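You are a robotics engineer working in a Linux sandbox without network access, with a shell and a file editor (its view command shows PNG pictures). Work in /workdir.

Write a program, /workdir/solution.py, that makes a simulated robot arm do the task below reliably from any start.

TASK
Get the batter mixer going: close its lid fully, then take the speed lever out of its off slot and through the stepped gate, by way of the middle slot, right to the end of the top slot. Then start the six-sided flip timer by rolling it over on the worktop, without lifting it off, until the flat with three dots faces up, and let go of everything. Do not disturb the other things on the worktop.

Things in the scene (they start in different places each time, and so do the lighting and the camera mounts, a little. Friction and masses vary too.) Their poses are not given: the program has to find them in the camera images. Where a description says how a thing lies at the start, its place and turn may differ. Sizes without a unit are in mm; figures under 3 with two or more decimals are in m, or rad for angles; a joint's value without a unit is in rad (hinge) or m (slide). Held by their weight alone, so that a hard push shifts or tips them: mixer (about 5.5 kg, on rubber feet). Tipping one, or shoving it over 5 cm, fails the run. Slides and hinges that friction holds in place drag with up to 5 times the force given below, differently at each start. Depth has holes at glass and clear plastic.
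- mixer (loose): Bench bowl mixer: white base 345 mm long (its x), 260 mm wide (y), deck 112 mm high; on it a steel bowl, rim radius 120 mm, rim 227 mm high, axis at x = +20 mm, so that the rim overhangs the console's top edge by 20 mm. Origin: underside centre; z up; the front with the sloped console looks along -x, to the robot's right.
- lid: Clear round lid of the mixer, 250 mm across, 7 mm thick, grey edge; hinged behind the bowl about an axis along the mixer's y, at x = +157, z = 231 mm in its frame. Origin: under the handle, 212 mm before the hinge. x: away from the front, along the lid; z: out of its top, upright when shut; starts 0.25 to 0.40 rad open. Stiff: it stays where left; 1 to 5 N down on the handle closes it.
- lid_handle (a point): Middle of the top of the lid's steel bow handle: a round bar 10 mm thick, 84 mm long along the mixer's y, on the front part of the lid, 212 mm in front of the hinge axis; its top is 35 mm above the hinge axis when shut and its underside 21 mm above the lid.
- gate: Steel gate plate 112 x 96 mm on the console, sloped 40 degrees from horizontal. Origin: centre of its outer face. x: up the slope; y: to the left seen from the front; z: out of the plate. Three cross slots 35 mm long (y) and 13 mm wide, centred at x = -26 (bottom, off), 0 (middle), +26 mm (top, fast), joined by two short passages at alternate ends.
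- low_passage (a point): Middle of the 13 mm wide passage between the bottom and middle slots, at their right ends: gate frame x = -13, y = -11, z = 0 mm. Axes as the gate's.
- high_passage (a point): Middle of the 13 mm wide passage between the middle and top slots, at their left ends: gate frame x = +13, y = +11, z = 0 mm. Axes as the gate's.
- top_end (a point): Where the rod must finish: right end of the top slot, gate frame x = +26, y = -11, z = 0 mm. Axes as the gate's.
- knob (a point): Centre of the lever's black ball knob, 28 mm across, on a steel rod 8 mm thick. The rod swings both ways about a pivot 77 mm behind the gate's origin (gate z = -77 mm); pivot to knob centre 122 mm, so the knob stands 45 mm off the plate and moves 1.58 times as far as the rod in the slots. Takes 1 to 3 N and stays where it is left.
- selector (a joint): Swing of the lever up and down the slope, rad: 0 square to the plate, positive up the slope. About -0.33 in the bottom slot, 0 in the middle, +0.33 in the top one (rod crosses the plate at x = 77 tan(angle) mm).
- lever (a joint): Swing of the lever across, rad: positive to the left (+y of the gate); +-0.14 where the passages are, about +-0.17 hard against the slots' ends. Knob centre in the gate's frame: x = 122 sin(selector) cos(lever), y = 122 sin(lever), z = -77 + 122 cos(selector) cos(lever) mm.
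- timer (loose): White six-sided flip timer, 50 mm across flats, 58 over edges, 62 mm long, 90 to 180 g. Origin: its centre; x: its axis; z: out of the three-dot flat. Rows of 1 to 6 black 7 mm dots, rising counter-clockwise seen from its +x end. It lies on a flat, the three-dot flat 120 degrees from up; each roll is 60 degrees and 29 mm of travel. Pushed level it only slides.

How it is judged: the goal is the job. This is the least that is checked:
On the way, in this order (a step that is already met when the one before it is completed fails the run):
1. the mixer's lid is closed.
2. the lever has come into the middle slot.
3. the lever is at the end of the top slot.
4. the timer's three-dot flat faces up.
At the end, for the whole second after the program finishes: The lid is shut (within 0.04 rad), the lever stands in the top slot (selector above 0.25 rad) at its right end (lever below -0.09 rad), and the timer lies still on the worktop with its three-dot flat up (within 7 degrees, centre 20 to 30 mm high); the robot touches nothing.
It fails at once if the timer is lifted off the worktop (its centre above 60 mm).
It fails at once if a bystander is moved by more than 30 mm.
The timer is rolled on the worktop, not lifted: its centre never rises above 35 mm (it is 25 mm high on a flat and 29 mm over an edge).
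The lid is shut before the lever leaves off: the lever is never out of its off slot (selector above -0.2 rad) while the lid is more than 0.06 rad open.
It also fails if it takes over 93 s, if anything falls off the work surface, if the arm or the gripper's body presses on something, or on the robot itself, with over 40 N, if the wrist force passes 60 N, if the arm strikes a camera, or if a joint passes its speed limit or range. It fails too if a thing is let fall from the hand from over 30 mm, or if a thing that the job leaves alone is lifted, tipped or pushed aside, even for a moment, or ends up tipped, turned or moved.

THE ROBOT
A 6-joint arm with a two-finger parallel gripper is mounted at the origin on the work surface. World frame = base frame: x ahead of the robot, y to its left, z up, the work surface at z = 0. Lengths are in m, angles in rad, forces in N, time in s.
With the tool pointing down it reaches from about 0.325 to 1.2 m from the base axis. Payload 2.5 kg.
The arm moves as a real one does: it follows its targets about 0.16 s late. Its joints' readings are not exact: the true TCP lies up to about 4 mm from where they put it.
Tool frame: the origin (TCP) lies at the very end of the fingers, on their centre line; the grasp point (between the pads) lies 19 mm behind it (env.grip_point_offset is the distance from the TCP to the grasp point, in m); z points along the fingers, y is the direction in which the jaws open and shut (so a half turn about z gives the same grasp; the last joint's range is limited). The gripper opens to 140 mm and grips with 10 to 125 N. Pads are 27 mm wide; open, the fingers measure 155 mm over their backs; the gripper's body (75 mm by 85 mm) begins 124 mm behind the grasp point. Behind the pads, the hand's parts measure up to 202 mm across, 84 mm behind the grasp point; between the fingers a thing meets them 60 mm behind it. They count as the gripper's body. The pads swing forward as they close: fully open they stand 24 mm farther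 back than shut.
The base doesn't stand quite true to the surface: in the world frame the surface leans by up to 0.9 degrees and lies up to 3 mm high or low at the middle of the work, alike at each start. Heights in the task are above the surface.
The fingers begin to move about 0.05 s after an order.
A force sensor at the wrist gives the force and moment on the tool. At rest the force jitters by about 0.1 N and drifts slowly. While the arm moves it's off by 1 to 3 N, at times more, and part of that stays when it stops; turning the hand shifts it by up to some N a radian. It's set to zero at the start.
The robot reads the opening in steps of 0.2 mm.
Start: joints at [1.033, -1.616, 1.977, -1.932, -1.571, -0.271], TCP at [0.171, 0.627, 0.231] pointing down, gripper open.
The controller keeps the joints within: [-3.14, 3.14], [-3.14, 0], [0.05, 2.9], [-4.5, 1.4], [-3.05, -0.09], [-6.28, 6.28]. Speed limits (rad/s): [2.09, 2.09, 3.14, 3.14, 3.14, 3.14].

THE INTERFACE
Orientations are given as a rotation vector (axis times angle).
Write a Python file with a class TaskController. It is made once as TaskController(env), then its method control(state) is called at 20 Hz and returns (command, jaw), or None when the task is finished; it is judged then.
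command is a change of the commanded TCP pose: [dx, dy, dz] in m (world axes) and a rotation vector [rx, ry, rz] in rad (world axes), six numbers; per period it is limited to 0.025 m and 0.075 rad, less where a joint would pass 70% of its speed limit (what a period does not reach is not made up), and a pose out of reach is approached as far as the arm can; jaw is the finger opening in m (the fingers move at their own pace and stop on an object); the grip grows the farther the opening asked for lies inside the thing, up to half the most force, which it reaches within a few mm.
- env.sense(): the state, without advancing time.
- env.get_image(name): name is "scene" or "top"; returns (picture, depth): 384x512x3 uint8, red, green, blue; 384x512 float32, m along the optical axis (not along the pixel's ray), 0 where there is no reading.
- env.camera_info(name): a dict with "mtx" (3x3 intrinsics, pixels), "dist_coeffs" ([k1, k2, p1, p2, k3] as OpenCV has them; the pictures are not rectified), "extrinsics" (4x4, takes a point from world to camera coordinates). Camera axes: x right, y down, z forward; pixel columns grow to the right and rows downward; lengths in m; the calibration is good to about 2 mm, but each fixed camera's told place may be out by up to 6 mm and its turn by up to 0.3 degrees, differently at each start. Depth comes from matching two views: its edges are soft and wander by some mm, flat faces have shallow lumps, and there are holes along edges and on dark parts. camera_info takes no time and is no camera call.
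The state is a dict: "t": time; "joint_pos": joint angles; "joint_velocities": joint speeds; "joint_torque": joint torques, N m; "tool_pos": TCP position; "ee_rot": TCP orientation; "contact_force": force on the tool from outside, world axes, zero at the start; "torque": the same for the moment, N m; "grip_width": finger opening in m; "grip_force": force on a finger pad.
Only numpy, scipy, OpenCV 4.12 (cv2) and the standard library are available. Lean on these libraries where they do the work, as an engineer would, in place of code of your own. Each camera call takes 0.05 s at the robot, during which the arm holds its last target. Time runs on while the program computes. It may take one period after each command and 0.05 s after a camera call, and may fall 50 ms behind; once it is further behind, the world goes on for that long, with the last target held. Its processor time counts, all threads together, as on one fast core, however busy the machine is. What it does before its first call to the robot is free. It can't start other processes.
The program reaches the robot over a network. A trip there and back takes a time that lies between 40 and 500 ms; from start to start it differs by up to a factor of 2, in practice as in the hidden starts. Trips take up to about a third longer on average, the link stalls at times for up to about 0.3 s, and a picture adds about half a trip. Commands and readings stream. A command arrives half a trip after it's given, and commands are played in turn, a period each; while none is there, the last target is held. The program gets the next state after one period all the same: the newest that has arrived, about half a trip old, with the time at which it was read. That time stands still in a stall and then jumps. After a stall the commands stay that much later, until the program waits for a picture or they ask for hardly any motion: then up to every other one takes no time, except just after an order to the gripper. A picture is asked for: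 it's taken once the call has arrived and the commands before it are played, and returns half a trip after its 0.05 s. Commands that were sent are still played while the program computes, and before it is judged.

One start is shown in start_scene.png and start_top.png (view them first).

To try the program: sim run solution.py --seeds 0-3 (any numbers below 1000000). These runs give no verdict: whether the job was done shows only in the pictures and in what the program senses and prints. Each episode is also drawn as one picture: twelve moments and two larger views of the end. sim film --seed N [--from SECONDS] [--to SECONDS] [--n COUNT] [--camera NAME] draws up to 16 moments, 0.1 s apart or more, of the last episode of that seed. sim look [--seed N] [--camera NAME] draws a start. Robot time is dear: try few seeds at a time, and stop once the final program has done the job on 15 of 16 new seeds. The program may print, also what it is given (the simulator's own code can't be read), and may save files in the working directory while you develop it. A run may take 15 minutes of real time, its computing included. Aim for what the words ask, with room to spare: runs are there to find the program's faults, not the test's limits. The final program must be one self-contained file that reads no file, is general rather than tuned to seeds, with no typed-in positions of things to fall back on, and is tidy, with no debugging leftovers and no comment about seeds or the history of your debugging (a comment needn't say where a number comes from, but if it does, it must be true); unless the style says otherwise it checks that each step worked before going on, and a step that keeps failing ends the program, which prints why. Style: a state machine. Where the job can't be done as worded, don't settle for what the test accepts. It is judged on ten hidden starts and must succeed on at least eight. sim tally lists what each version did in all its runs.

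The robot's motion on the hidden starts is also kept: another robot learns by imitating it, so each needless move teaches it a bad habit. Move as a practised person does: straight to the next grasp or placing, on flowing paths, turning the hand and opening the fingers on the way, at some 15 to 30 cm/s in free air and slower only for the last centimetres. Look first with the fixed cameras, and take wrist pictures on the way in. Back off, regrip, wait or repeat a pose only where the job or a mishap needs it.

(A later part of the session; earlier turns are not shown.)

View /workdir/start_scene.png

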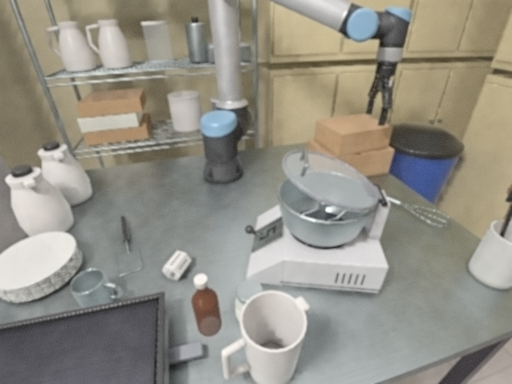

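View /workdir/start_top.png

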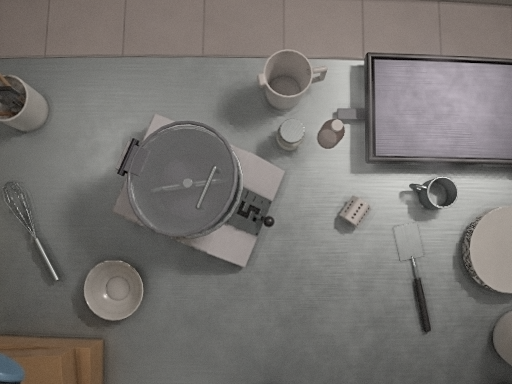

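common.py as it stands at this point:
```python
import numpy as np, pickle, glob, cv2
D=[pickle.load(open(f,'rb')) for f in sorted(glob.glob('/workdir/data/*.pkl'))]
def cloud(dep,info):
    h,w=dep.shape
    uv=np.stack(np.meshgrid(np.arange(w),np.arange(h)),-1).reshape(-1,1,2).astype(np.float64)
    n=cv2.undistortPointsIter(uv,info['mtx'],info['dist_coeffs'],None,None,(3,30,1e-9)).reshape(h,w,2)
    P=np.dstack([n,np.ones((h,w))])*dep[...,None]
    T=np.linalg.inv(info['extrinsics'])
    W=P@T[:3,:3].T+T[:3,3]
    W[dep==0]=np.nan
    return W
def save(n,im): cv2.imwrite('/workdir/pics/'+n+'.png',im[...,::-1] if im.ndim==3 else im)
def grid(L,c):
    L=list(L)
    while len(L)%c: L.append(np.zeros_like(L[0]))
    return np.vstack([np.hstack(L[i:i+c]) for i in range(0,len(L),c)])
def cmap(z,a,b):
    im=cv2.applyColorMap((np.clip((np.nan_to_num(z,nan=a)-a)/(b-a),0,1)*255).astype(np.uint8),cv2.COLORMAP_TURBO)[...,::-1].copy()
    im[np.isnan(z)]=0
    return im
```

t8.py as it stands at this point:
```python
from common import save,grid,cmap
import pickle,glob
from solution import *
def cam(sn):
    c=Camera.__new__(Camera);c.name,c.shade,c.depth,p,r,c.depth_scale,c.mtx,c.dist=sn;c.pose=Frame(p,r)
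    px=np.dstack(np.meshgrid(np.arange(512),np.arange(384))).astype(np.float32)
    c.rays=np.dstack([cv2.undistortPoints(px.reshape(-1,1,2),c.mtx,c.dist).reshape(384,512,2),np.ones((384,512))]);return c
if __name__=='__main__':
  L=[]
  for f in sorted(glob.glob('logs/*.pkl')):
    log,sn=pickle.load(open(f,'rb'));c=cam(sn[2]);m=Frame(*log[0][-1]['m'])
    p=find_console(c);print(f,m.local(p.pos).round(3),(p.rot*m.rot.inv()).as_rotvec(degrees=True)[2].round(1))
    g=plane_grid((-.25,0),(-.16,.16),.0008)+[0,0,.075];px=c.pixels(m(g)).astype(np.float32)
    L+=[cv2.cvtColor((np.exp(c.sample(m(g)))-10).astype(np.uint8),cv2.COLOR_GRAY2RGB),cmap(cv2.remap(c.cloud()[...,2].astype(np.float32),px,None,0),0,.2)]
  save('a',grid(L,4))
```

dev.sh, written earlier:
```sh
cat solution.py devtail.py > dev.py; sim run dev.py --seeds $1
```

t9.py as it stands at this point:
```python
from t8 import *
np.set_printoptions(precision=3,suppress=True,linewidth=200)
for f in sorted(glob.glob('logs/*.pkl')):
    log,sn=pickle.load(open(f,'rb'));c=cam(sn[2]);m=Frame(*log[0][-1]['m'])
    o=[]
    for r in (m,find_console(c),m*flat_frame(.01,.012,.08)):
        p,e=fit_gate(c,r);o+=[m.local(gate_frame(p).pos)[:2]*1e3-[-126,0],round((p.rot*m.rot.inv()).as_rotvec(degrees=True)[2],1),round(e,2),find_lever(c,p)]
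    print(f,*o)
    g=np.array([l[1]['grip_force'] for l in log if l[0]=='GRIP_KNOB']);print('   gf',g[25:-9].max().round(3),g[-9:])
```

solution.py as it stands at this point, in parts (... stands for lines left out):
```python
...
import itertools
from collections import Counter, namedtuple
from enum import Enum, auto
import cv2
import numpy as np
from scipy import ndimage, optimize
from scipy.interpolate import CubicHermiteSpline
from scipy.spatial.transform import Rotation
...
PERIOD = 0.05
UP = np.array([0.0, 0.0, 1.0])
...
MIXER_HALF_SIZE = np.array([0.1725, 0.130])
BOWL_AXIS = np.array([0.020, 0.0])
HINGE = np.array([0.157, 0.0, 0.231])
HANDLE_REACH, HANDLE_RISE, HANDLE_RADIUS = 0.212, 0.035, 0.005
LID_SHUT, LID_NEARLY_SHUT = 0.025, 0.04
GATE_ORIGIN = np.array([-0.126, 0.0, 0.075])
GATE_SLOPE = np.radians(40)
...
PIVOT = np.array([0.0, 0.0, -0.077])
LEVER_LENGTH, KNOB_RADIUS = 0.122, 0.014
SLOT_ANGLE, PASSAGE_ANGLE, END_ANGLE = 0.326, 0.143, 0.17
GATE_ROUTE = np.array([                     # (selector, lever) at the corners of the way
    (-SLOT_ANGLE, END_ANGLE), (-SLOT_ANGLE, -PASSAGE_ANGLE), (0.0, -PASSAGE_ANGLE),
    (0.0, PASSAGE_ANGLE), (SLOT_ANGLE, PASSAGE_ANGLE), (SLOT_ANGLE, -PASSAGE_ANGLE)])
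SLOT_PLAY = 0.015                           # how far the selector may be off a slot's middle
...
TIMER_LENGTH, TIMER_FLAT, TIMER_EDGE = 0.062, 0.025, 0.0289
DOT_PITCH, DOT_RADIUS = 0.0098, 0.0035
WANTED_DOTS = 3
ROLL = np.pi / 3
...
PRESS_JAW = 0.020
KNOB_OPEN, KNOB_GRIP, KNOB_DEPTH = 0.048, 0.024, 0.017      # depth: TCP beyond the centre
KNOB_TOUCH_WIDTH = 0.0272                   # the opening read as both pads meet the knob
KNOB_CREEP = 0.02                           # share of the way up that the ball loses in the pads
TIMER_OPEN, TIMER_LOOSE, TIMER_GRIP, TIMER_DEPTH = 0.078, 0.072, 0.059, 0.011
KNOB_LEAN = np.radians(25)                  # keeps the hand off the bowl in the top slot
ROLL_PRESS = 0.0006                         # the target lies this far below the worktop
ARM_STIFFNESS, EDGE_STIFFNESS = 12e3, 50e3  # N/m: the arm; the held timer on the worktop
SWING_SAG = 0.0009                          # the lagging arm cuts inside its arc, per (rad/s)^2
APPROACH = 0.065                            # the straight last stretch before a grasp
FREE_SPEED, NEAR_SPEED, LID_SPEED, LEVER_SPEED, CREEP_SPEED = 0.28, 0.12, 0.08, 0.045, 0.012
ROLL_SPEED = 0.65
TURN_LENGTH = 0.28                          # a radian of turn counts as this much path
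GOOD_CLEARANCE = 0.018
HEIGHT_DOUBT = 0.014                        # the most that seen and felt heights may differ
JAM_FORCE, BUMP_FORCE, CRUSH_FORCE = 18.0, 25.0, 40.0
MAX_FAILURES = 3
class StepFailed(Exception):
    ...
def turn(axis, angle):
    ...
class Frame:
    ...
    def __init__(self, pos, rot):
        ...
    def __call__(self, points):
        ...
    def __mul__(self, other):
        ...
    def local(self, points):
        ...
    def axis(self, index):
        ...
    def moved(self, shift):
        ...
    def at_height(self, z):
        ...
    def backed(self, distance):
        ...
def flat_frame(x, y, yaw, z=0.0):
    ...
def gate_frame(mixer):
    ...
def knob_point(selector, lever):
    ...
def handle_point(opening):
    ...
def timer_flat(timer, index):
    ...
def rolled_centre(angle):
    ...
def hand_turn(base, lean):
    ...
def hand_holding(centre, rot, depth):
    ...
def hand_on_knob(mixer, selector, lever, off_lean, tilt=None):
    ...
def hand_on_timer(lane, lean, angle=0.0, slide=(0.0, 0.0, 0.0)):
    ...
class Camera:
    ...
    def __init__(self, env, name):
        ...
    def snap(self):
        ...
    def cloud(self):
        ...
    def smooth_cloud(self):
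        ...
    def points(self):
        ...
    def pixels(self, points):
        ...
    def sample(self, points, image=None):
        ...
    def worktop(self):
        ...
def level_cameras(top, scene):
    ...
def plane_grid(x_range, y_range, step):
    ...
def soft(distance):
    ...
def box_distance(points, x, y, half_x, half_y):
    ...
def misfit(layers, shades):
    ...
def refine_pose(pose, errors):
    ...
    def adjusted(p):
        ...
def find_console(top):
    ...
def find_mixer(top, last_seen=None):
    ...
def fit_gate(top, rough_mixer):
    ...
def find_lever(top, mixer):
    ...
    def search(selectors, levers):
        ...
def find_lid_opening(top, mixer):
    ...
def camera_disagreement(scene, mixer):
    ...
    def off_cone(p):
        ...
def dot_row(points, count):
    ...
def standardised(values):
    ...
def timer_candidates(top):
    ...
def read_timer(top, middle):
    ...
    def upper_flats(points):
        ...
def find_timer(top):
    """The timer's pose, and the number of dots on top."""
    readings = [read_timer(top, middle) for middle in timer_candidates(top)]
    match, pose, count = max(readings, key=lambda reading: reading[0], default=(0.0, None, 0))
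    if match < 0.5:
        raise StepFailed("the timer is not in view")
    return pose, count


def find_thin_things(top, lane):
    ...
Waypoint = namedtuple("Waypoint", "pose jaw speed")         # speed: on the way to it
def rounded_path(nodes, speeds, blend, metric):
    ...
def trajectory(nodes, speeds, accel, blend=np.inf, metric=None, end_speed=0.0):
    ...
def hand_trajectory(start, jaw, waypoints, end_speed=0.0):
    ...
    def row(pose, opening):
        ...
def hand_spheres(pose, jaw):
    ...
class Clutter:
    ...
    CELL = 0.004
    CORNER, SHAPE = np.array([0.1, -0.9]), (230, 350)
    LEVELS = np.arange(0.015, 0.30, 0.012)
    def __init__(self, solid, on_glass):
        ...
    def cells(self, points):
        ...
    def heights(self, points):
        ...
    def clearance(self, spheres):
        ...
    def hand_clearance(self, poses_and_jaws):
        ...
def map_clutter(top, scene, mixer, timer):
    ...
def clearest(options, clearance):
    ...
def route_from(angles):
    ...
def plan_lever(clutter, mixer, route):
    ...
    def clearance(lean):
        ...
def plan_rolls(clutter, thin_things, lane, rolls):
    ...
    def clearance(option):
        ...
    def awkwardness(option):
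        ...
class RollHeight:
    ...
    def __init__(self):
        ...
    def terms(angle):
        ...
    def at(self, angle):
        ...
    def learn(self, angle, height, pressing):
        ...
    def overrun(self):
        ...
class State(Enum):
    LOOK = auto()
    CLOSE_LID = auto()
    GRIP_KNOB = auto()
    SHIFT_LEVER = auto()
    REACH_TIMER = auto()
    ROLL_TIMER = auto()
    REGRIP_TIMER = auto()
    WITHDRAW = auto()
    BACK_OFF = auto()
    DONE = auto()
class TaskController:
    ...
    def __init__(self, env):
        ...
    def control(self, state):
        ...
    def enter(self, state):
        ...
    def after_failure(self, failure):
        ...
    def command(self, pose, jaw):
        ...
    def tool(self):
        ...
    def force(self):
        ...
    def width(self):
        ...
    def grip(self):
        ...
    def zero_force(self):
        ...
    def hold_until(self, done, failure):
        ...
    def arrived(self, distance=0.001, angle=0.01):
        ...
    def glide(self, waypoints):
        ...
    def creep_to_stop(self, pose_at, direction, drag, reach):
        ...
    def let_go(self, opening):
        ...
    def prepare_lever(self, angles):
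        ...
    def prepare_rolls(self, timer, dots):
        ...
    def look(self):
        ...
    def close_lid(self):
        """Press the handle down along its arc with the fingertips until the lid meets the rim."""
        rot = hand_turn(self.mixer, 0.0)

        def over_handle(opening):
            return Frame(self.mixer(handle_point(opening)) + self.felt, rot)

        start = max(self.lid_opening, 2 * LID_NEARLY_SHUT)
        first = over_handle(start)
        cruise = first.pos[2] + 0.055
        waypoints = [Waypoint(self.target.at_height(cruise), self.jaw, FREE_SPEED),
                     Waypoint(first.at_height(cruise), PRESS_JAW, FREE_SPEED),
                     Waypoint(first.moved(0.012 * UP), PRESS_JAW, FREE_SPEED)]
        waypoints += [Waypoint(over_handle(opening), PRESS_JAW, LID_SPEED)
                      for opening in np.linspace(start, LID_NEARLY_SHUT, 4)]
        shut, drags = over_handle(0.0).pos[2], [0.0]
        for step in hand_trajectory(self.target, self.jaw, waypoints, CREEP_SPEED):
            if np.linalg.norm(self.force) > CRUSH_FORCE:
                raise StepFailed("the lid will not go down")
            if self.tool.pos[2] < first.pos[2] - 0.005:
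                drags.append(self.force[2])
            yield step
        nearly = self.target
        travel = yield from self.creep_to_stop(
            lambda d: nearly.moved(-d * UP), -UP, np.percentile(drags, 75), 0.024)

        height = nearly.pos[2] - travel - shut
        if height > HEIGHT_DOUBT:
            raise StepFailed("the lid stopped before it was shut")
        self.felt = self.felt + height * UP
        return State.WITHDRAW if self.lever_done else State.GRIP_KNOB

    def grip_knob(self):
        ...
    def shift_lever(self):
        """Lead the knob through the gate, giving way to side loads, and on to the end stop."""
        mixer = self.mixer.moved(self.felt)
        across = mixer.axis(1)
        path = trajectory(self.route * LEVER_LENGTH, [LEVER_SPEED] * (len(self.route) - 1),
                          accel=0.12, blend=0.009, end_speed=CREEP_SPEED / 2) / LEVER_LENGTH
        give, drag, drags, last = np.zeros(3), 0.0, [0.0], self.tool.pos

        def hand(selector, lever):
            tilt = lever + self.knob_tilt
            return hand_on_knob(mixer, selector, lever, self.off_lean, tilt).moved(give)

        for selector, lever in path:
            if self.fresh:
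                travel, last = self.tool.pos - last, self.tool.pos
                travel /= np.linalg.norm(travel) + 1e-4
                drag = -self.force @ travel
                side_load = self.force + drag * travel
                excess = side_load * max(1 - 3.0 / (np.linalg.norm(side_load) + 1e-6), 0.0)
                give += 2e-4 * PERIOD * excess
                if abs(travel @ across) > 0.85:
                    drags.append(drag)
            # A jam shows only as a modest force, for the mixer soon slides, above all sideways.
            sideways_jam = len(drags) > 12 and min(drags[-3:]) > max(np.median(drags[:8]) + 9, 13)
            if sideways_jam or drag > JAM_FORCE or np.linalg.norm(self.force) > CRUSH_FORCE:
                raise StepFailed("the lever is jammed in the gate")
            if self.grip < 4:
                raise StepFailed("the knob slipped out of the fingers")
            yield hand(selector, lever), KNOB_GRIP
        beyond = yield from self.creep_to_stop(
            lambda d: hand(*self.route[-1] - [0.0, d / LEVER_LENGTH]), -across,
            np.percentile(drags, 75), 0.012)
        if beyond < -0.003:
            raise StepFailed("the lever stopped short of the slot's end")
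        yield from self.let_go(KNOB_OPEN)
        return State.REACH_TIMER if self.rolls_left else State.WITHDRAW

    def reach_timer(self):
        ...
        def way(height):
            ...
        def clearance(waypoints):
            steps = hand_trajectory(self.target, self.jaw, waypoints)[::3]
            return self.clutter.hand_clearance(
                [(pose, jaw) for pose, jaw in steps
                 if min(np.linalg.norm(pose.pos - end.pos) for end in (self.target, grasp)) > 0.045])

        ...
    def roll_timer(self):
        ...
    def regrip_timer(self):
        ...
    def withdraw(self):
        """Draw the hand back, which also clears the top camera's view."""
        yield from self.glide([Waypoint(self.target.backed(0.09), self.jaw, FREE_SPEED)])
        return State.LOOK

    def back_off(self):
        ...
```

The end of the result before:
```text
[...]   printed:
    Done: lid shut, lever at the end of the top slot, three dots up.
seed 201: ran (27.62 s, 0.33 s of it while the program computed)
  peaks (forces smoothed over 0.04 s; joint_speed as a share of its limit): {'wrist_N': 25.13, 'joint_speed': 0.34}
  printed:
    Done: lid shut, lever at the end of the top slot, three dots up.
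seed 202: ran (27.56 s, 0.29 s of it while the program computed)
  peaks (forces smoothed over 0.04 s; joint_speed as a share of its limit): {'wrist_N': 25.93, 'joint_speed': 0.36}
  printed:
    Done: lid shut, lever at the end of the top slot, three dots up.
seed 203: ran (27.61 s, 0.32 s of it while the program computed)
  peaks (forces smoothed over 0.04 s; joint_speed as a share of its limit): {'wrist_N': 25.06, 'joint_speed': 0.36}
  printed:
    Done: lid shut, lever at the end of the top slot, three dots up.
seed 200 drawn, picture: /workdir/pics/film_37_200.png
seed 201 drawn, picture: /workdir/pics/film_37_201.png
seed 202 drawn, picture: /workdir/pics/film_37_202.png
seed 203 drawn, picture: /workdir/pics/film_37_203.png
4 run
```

```bash
cd /workdir; sim run solution.py --seeds 204-209 | grep -v printed:
```

View /workdir/pics/film_37_201.png

```text
seed 204: ran (26.67 s, 0.33 s of it while the program computed)
  peaks (forces smoothed over 0.04 s; joint_speed as a share of its limit): {'wrist_N': 19.93, 'joint_speed': 0.38}
    Done: lid shut, lever at the end of the top slot, three dots up.
seed 205: ran (28.16 s, 0.33 s of it while the program computed)
  peaks (forces smoothed over 0.04 s; joint_speed as a share of its limit): {'wrist_N': 21.81, 'joint_speed': 0.47}
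    Done: lid shut, lever at the end of the top slot, three dots up.
seed 206: stopped at 27.30 s: the program stopped with an error, or used up its computing time (27.3 s, 0.52 s of it while the program computed)
  peaks (forces smoothed over 0.04 s; joint_speed as a share of its limit): {'wrist_N': 23.93, 'joint_speed': 0.52}
    Traceback (most recent call last):
      File "/workdir/solution.py", line 759, in control
        return self.command(*next(self.action))
                             ~~~~^^^^^^^^^^^^^
      File "/workdir/solution.py", line 1042, in reach_timer
        waypoints, gap = clearest(map(way, (0.0, 0.12, 0.16, 0.20, 0.25)), clearance)
                         ~~~~~~~~^^^^^^^^^^^^^^^^^^^^^^^^^^^^^^^^^^^^^^^^^^^^^^^^^^^^
      File "/workdir/solution.py", line 615, in clearest
        gap = clearance(option)
      File "/workdir/solution.py", line 1038, in clearance
        return self.clutter.hand_clearance(
               ~~~~~~~~~~~~~~~~~~~~~~~~~~~^
      File "/workdir/solution.py", line 587, in hand_clearance
        return self.clearance(np.vstack([hand_spheres(*item) for item in poses_and_jaws]))
                              ~~~~~~~~~^^^^^^^^^^^^^^^^^^^^^^^^^^^^^^^^^^^^^^^^^^^^^^^^^^
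    ValueError: need at least one array to concatenate
seed 207: ran (27.19 s, 0.28 s of it while the program computed)
  peaks (forces smoothed over 0.04 s; joint_speed as a share of its limit): {'wrist_N': 22.15, 'joint_speed': 0.4}
    Done: lid shut, lever at the end of the top slot, three dots up.
seed 208: ran (27.97 s, 0.29 s of it while the program computed)
  peaks (forces smoothed over 0.04 s; joint_speed as a share of its limit): {'wrist_N': 27.85, 'joint_speed': 0.39}
    Done: lid shut, lever at the end of the top slot, three dots up.
seed 209: ran (27.99 s, 0.28 s of it while the program computed)
  peaks (forces smoothed over 0.04 s; joint_speed as a share of its limit): {'wrist_N': 29.12, 'joint_speed': 0.42}
    Done: lid shut, lever at the end of the top slot, three dots up.
seed 204 drawn, picture: /workdir/pics/film_43_204.png
seed 205 drawn, picture: /workdir/pics/film_43_205.png
seed 206 drawn, picture: /workdir/pics/film_43_206.png
seed 207 drawn, picture: /workdir/pics/film_43_207.png
seed 208 drawn, picture: /workdir/pics/film_43_208.png
seed 209 drawn, picture: /workdir/pics/film_43_209.png
6 run
```

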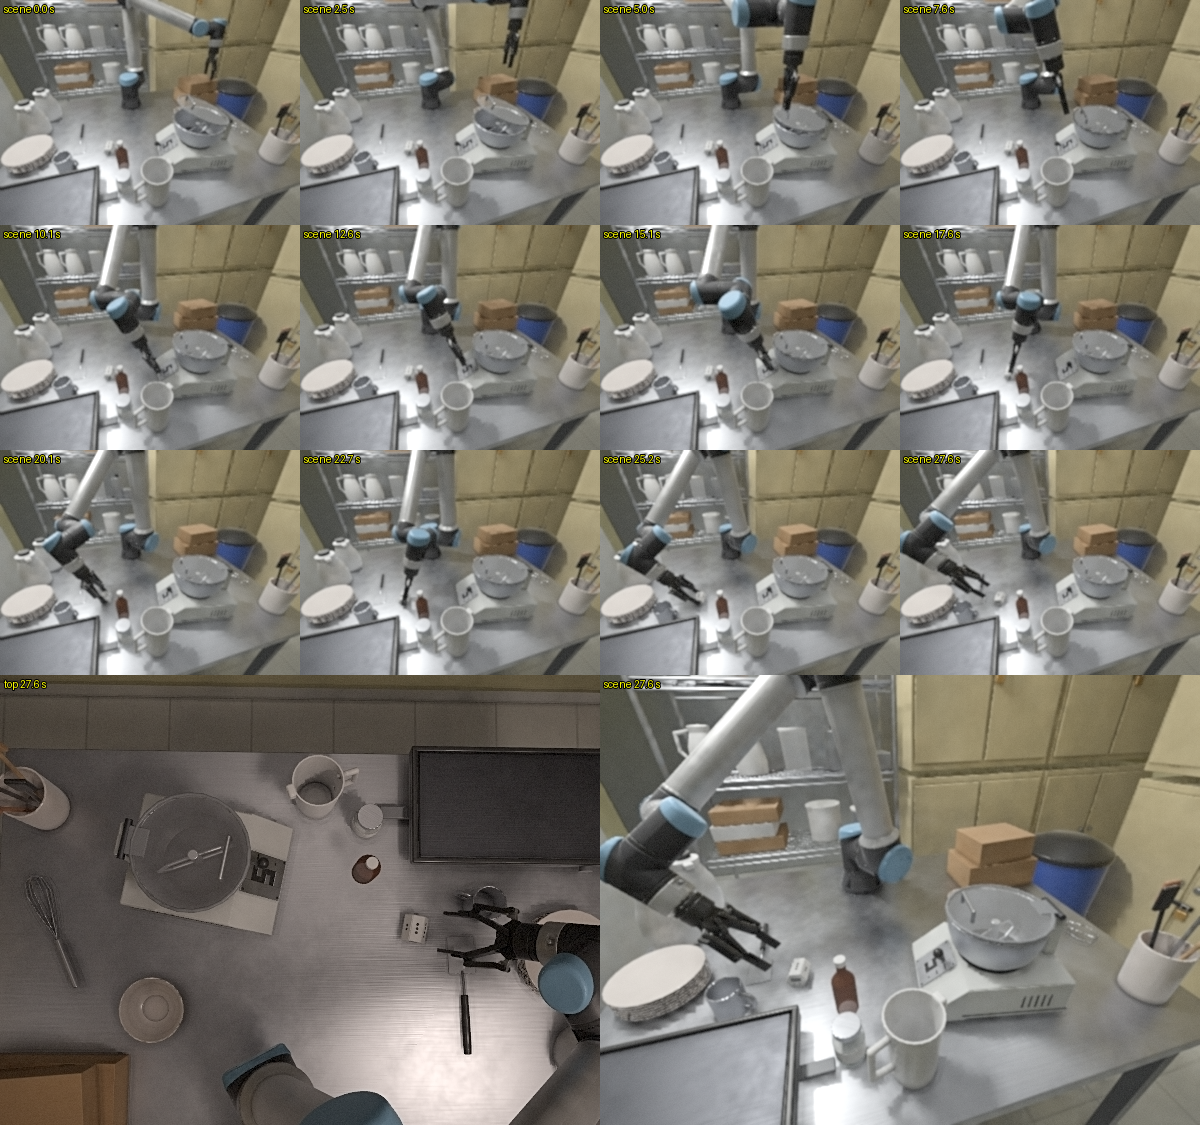

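View /workdir/pics/film_43_206.png

```bash
cd /workdir; wc -l solution.py; bash dev.sh 206-206 | head -24; ls -t logs | head -1
```

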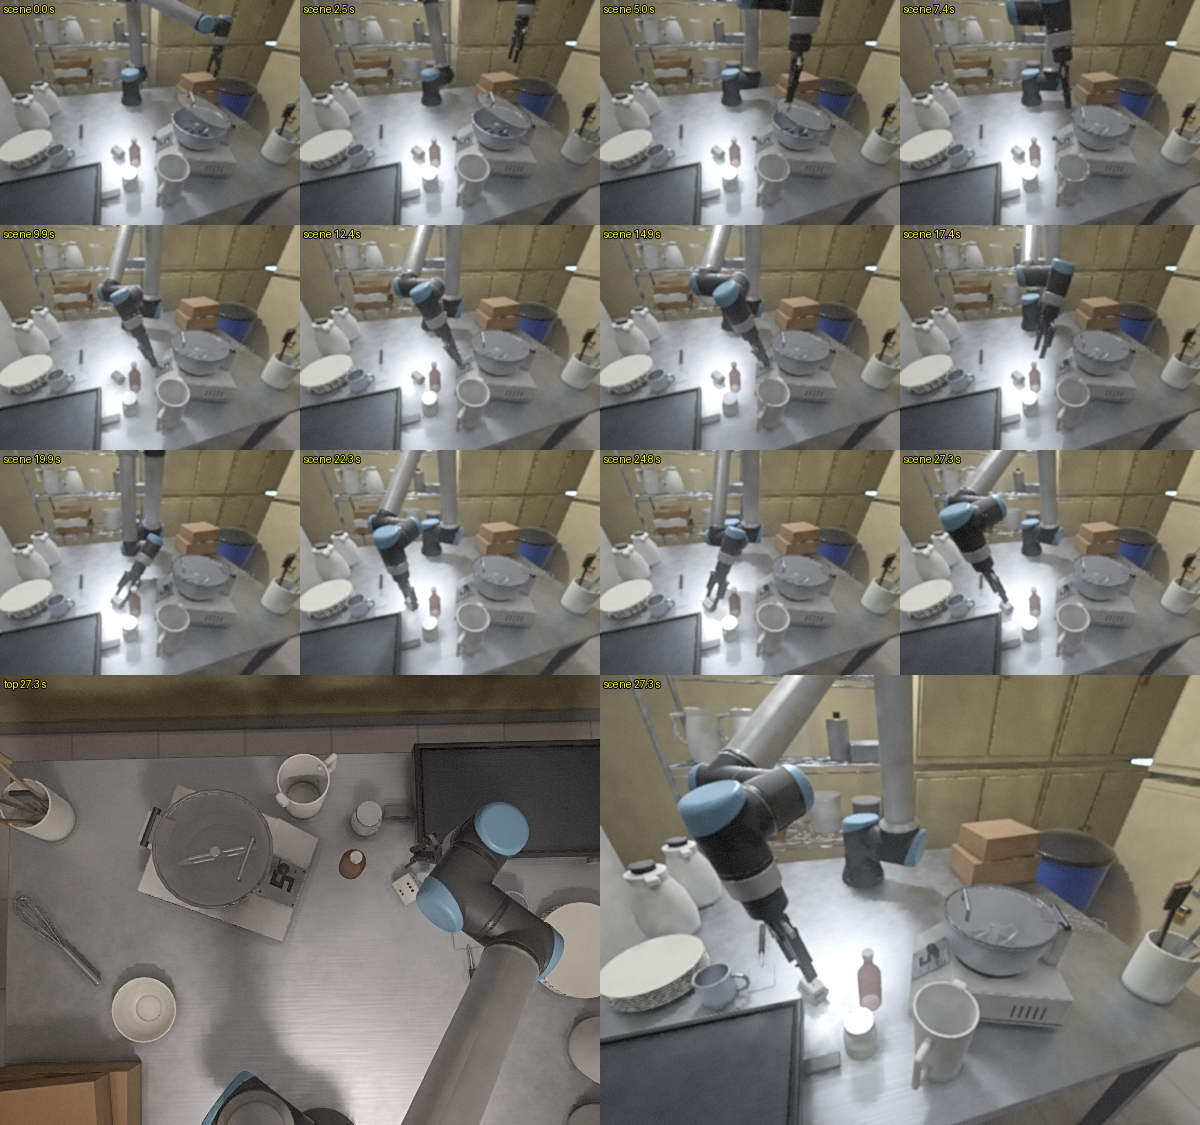

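```text
1113 solution.py
seed 206: stopped at 27.30 s: the program stopped with an error, or used up its computing time (27.3 s, 0.52 s of it while the program computed)
  peaks (forces smoothed over 0.04 s; joint_speed as a share of its limit): {'wrist_N': 23.93, 'joint_speed': 0.52}
  printed:
    Traceback (most recent call last):
      File "/workdir/dev.py", line 1146, in control
        out=super().control(st)
      File "/workdir/dev.py", line 759, in control
        return self.command(*next(self.action))
                             ~~~~^^^^^^^^^^^^^
      File "/workdir/dev.py", line 1042, in reach_timer
        waypoints, gap = clearest(map(way, (0.0, 0.12, 0.16, 0.20, 0.25)), clearance)
                         ~~~~~~~~^^^^^^^^^^^^^^^^^^^^^^^^^^^^^^^^^^^^^^^^^^^^^^^^^^^^
      File "/workdir/dev.py", line 615, in clearest
        gap = clearance(option)
      File "/workdir/dev.py", line 1038, in clearance
        return self.clutter.hand_clearance(
               ~~~~~~~~~~~~~~~~~~~~~~~~~~~^
      File "/workdir/dev.py", line 587, in hand_clearance
        return self.clearance(np.vstack([hand_spheres(*item) for item in poses_and_jaws]))
                              ~~~~~~~~~^^^^^^^^^^^^^^^^^^^^^^^^^^^^^^^^^^^^^^^^^^^^^^^^^^
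667_195.pkl
```

```bash
cd /workdir; python3 - <<'E'
s=open('solution.py').read()
def rep(a,b):
    global s
    assert s.count(a)==1,(s.count(a),a)
    s=s.replace(a,b)
rep('''    if match < 0.5:
        raise StepFailed("the timer is not in view")
''','''    if match < 0.6:
        raise StepFailed("the timer is not in view")
    outline = pose(plane_grid((-0.03, 0.031), (-0.024, 0.025), 0.012) + 0.015 * UP)
    if top.sample(outline, top.smooth_cloud()[..., 2]).max() > 0.12:
        raise StepFailed("the timer is partly hidden")
''')
rep('''            steps = hand_trajectory(self.target, self.jaw, waypoints)[::3]
            return self.clutter.hand_clearance(
                [(pose, jaw) for pose, jaw in steps
                 if min(np.linalg.norm(pose.pos - end.pos) for end in (self.target, grasp)) > 0.045])
''','''            ends = np.array([self.target.pos, grasp.pos])
            steps = hand_trajectory(self.target, self.jaw, waypoints)[::3]
            between = [s for s in steps if np.linalg.norm(s[0].pos - ends, axis=1).min() > 0.045]
            return self.clutter.hand_clearance(between + [(near, TIMER_OPEN)])
''')
rep('''        """Draw the hand back, which also clears the top camera's view."""
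        yield from self.glide([Waypoint(self.target.backed(0.09), self.jaw, FREE_SPEED)])
''','''        """Draw the hand back, leaning it farther if it would hide the timer from the camera."""
        clear = self.target.backed(0.04)
        sight = self.top.pose.pos - self.lane.pos
        sight /= np.linalg.norm(sight)

        def away(lean):
            swing = Rotation.from_rotvec(lean * self.lane.axis(1))
            return Frame(clear.pos, swing * clear.rot).backed(0.055)

        def clearance(pose):
            spheres = hand_spheres(pose, self.jaw)
            off_sight = np.linalg.norm(np.cross(spheres[:, :3] - self.lane.pos, sight), axis=1)
            return min(self.clutter.clearance(spheres), (off_sight - spheres[:, 3]).min() - 0.025)

        end, _ = clearest(map(away, np.radians([0, 10, 20, 30])), clearance)
        yield from self.glide([Waypoint(pose, self.jaw, FREE_SPEED) for pose in (clear, end)])
''')
rep("return State.WITHDRAW if self.lever_done else State.GRIP_KNOB","return State.BACK_OFF if self.lever_done else State.GRIP_KNOB")
rep("return State.REACH_TIMER if self.rolls_left else State.WITHDRAW","return State.REACH_TIMER if self.rolls_left else State.BACK_OFF")
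open('solution.py','w').write(s)
E
cat > t11.py <<'E'
from common import D
import solution as S
from solution import *
from t8 import cam
import glob,pickle
class Env:
    def __init__(s,d,k=0): s.d=d;s.k=k
    def camera_info(s,n): return s.d[n+'_info']
    def get_image(s,n): return s.d[n][s.k]
oc=S.clearest;G=[]
def cl(o,c):
    r=oc(o,c);G.append(round(r[1]*1e3));return r
S.clearest=cl
for i,d in enumerate(D):
    c=TaskController(Env(d,1));c.control(d['st']);l0=c.lane;o=[]
    for lean in (c.roll_lean,*np.radians([-40,-50])):
        c.lane=Frame(l0(c.slide+[2*TIMER_EDGE,0,0]),l0.rot);c.target=hand_on_timer(c.lane,lean+ROLL);c.jaw=TIMER_OPEN
        g=[];c.glide=lambda w:(g.append(w) or iter(()));list(c.withdraw());hand_trajectory(c.target,c.jaw,g[0])
        o.append((round(np.degrees((g[0][1].pose.rot*c.target.rot.inv()).magnitude())),G[-1]))
    c.target=g[0][1].pose;c.rolls_left=1;list(c.reach_timer())
    print(i,o,G[-1])
for f in sorted(glob.glob('logs/*.pkl')):
    log,sn=pickle.load(open(f,'rb'))
    try: print(f,len(sn),find_timer(cam(sn[-1]))[1],end='; ') if len(sn)>2 else 0
    except StepFailed as e: print(f,e)
E
python3 t11.py; echo; bash dev.sh 206-206
```

```text
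0 [(0, 18), (0, 18), (10, 18)] 18
1 [(0, 18), (0, 18), (10, 18)] 18
2 [(0, 18), (0, 18), (10, 18)] 18
3 [(0, 18), (0, 18), (10, 18)] 18
4 [(0, 18), (0, 18), (20, 18)] 18
5 [(0, 18), (0, 18), (10, 18)] 18
6 [(0, 18), (0, 18), (20, 18)] 18
7 [(0, 18), (0, 18), (20, 18)] 18
8 [(0, 18), (0, 18), (10, 18)] 18
9 [(0, 18), (0, 18), (10, 18)] 18
10 [(0, 18), (0, 18), (10, 18)] 18
11 [(0, 18), (0, 18), (20, 18)] 18
12 [(0, 18), (0, 18), (10, 18)] 18
13 [(0, 18), (0, 18), (20, 18)] 18
14 [(0, 18), (0, 18), (10, 18)] 18
15 [(0, 18), (0, 18), (10, 18)] 18
16 [(0, 18), (0, 18), (10, 17)] 18
17 [(0, 18), (0, 18), (10, 18)] 18
18 [(0, 18), (0, 18), (20, 18)] 18
19 [(0, 18), (0, 18), (10, 18)] 18
logs/536_187.pkl 3 3; logs/565_342.pkl 7 3; logs/581_284.pkl 3 3; logs/583_277.pkl 4 3; logs/589_183.pkl 3 3; logs/589_282.pkl 4 3; logs/622_208.pkl 3 3; logs/630_316.pkl 3 3; logs/634_335.pkl 3 3; logs/635_272.pkl 3 3; logs/660_206.pkl 3 3; 
seed 206: ran (28.82 s, 0.66 s of it while the program computed)
  peaks (forces smoothed over 0.04 s; joint_speed as a share of its limit): {'wrist_N': 23.93, 'joint_speed': 0.52}
  printed:
    0.00 CLOSE_LID lever [-0.335  0.114] lid 0.372 rolls 2 leans [ 25. -50.] slide [ 0.    -0.015  0.   ] mixer [666.6 194.6] 69.0 timer [(0.92, [587.4, -162.5], 31.2, 5)]
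    6.43 GRIP_KNOB lid drag 1.8
    9.76 SHIFT_LEVER felt [ 0.  -1.4  3.6] lidseen -0.005698758123456299 lid peak 23.1
    15.55 REACH_TIMER lever Fmin [-4.3, -2.4, -0.5] Fmax [0.1, 2.9, 9.1] med|y| 1.0 end [39.4, -23.3, 37.0] endF 16.6
    18.85 ROLL_TIMER maxF 1.7
    21.85 REGRIP_TIMER Fz [4, 6, 6, 7, 9, 9, 11, 9, 10, 8, 7, 8]
    23.40 ROLL_TIMER maxF 1.4
    26.20 WITHDRAW Fz [1, 6, 8, 9, 12, 12, 11, 8, 10, 9, 8, 8]
    27.10 LOOK
    Done: lid shut, lever at the end of the top slot, three dots up.
    27.10 DONE lever [ 0.315 -0.179] lid -0.002 rolls 0 leans [ 25. -50.] slide [0. 0. 0.] mixer [666.4 194.2] 69.2 timer [(0.96, [604.9, -221.2], 30.2, 3)]
seed 206 drawn, picture: /workdir/pics/film_45_206.png
1 run
```

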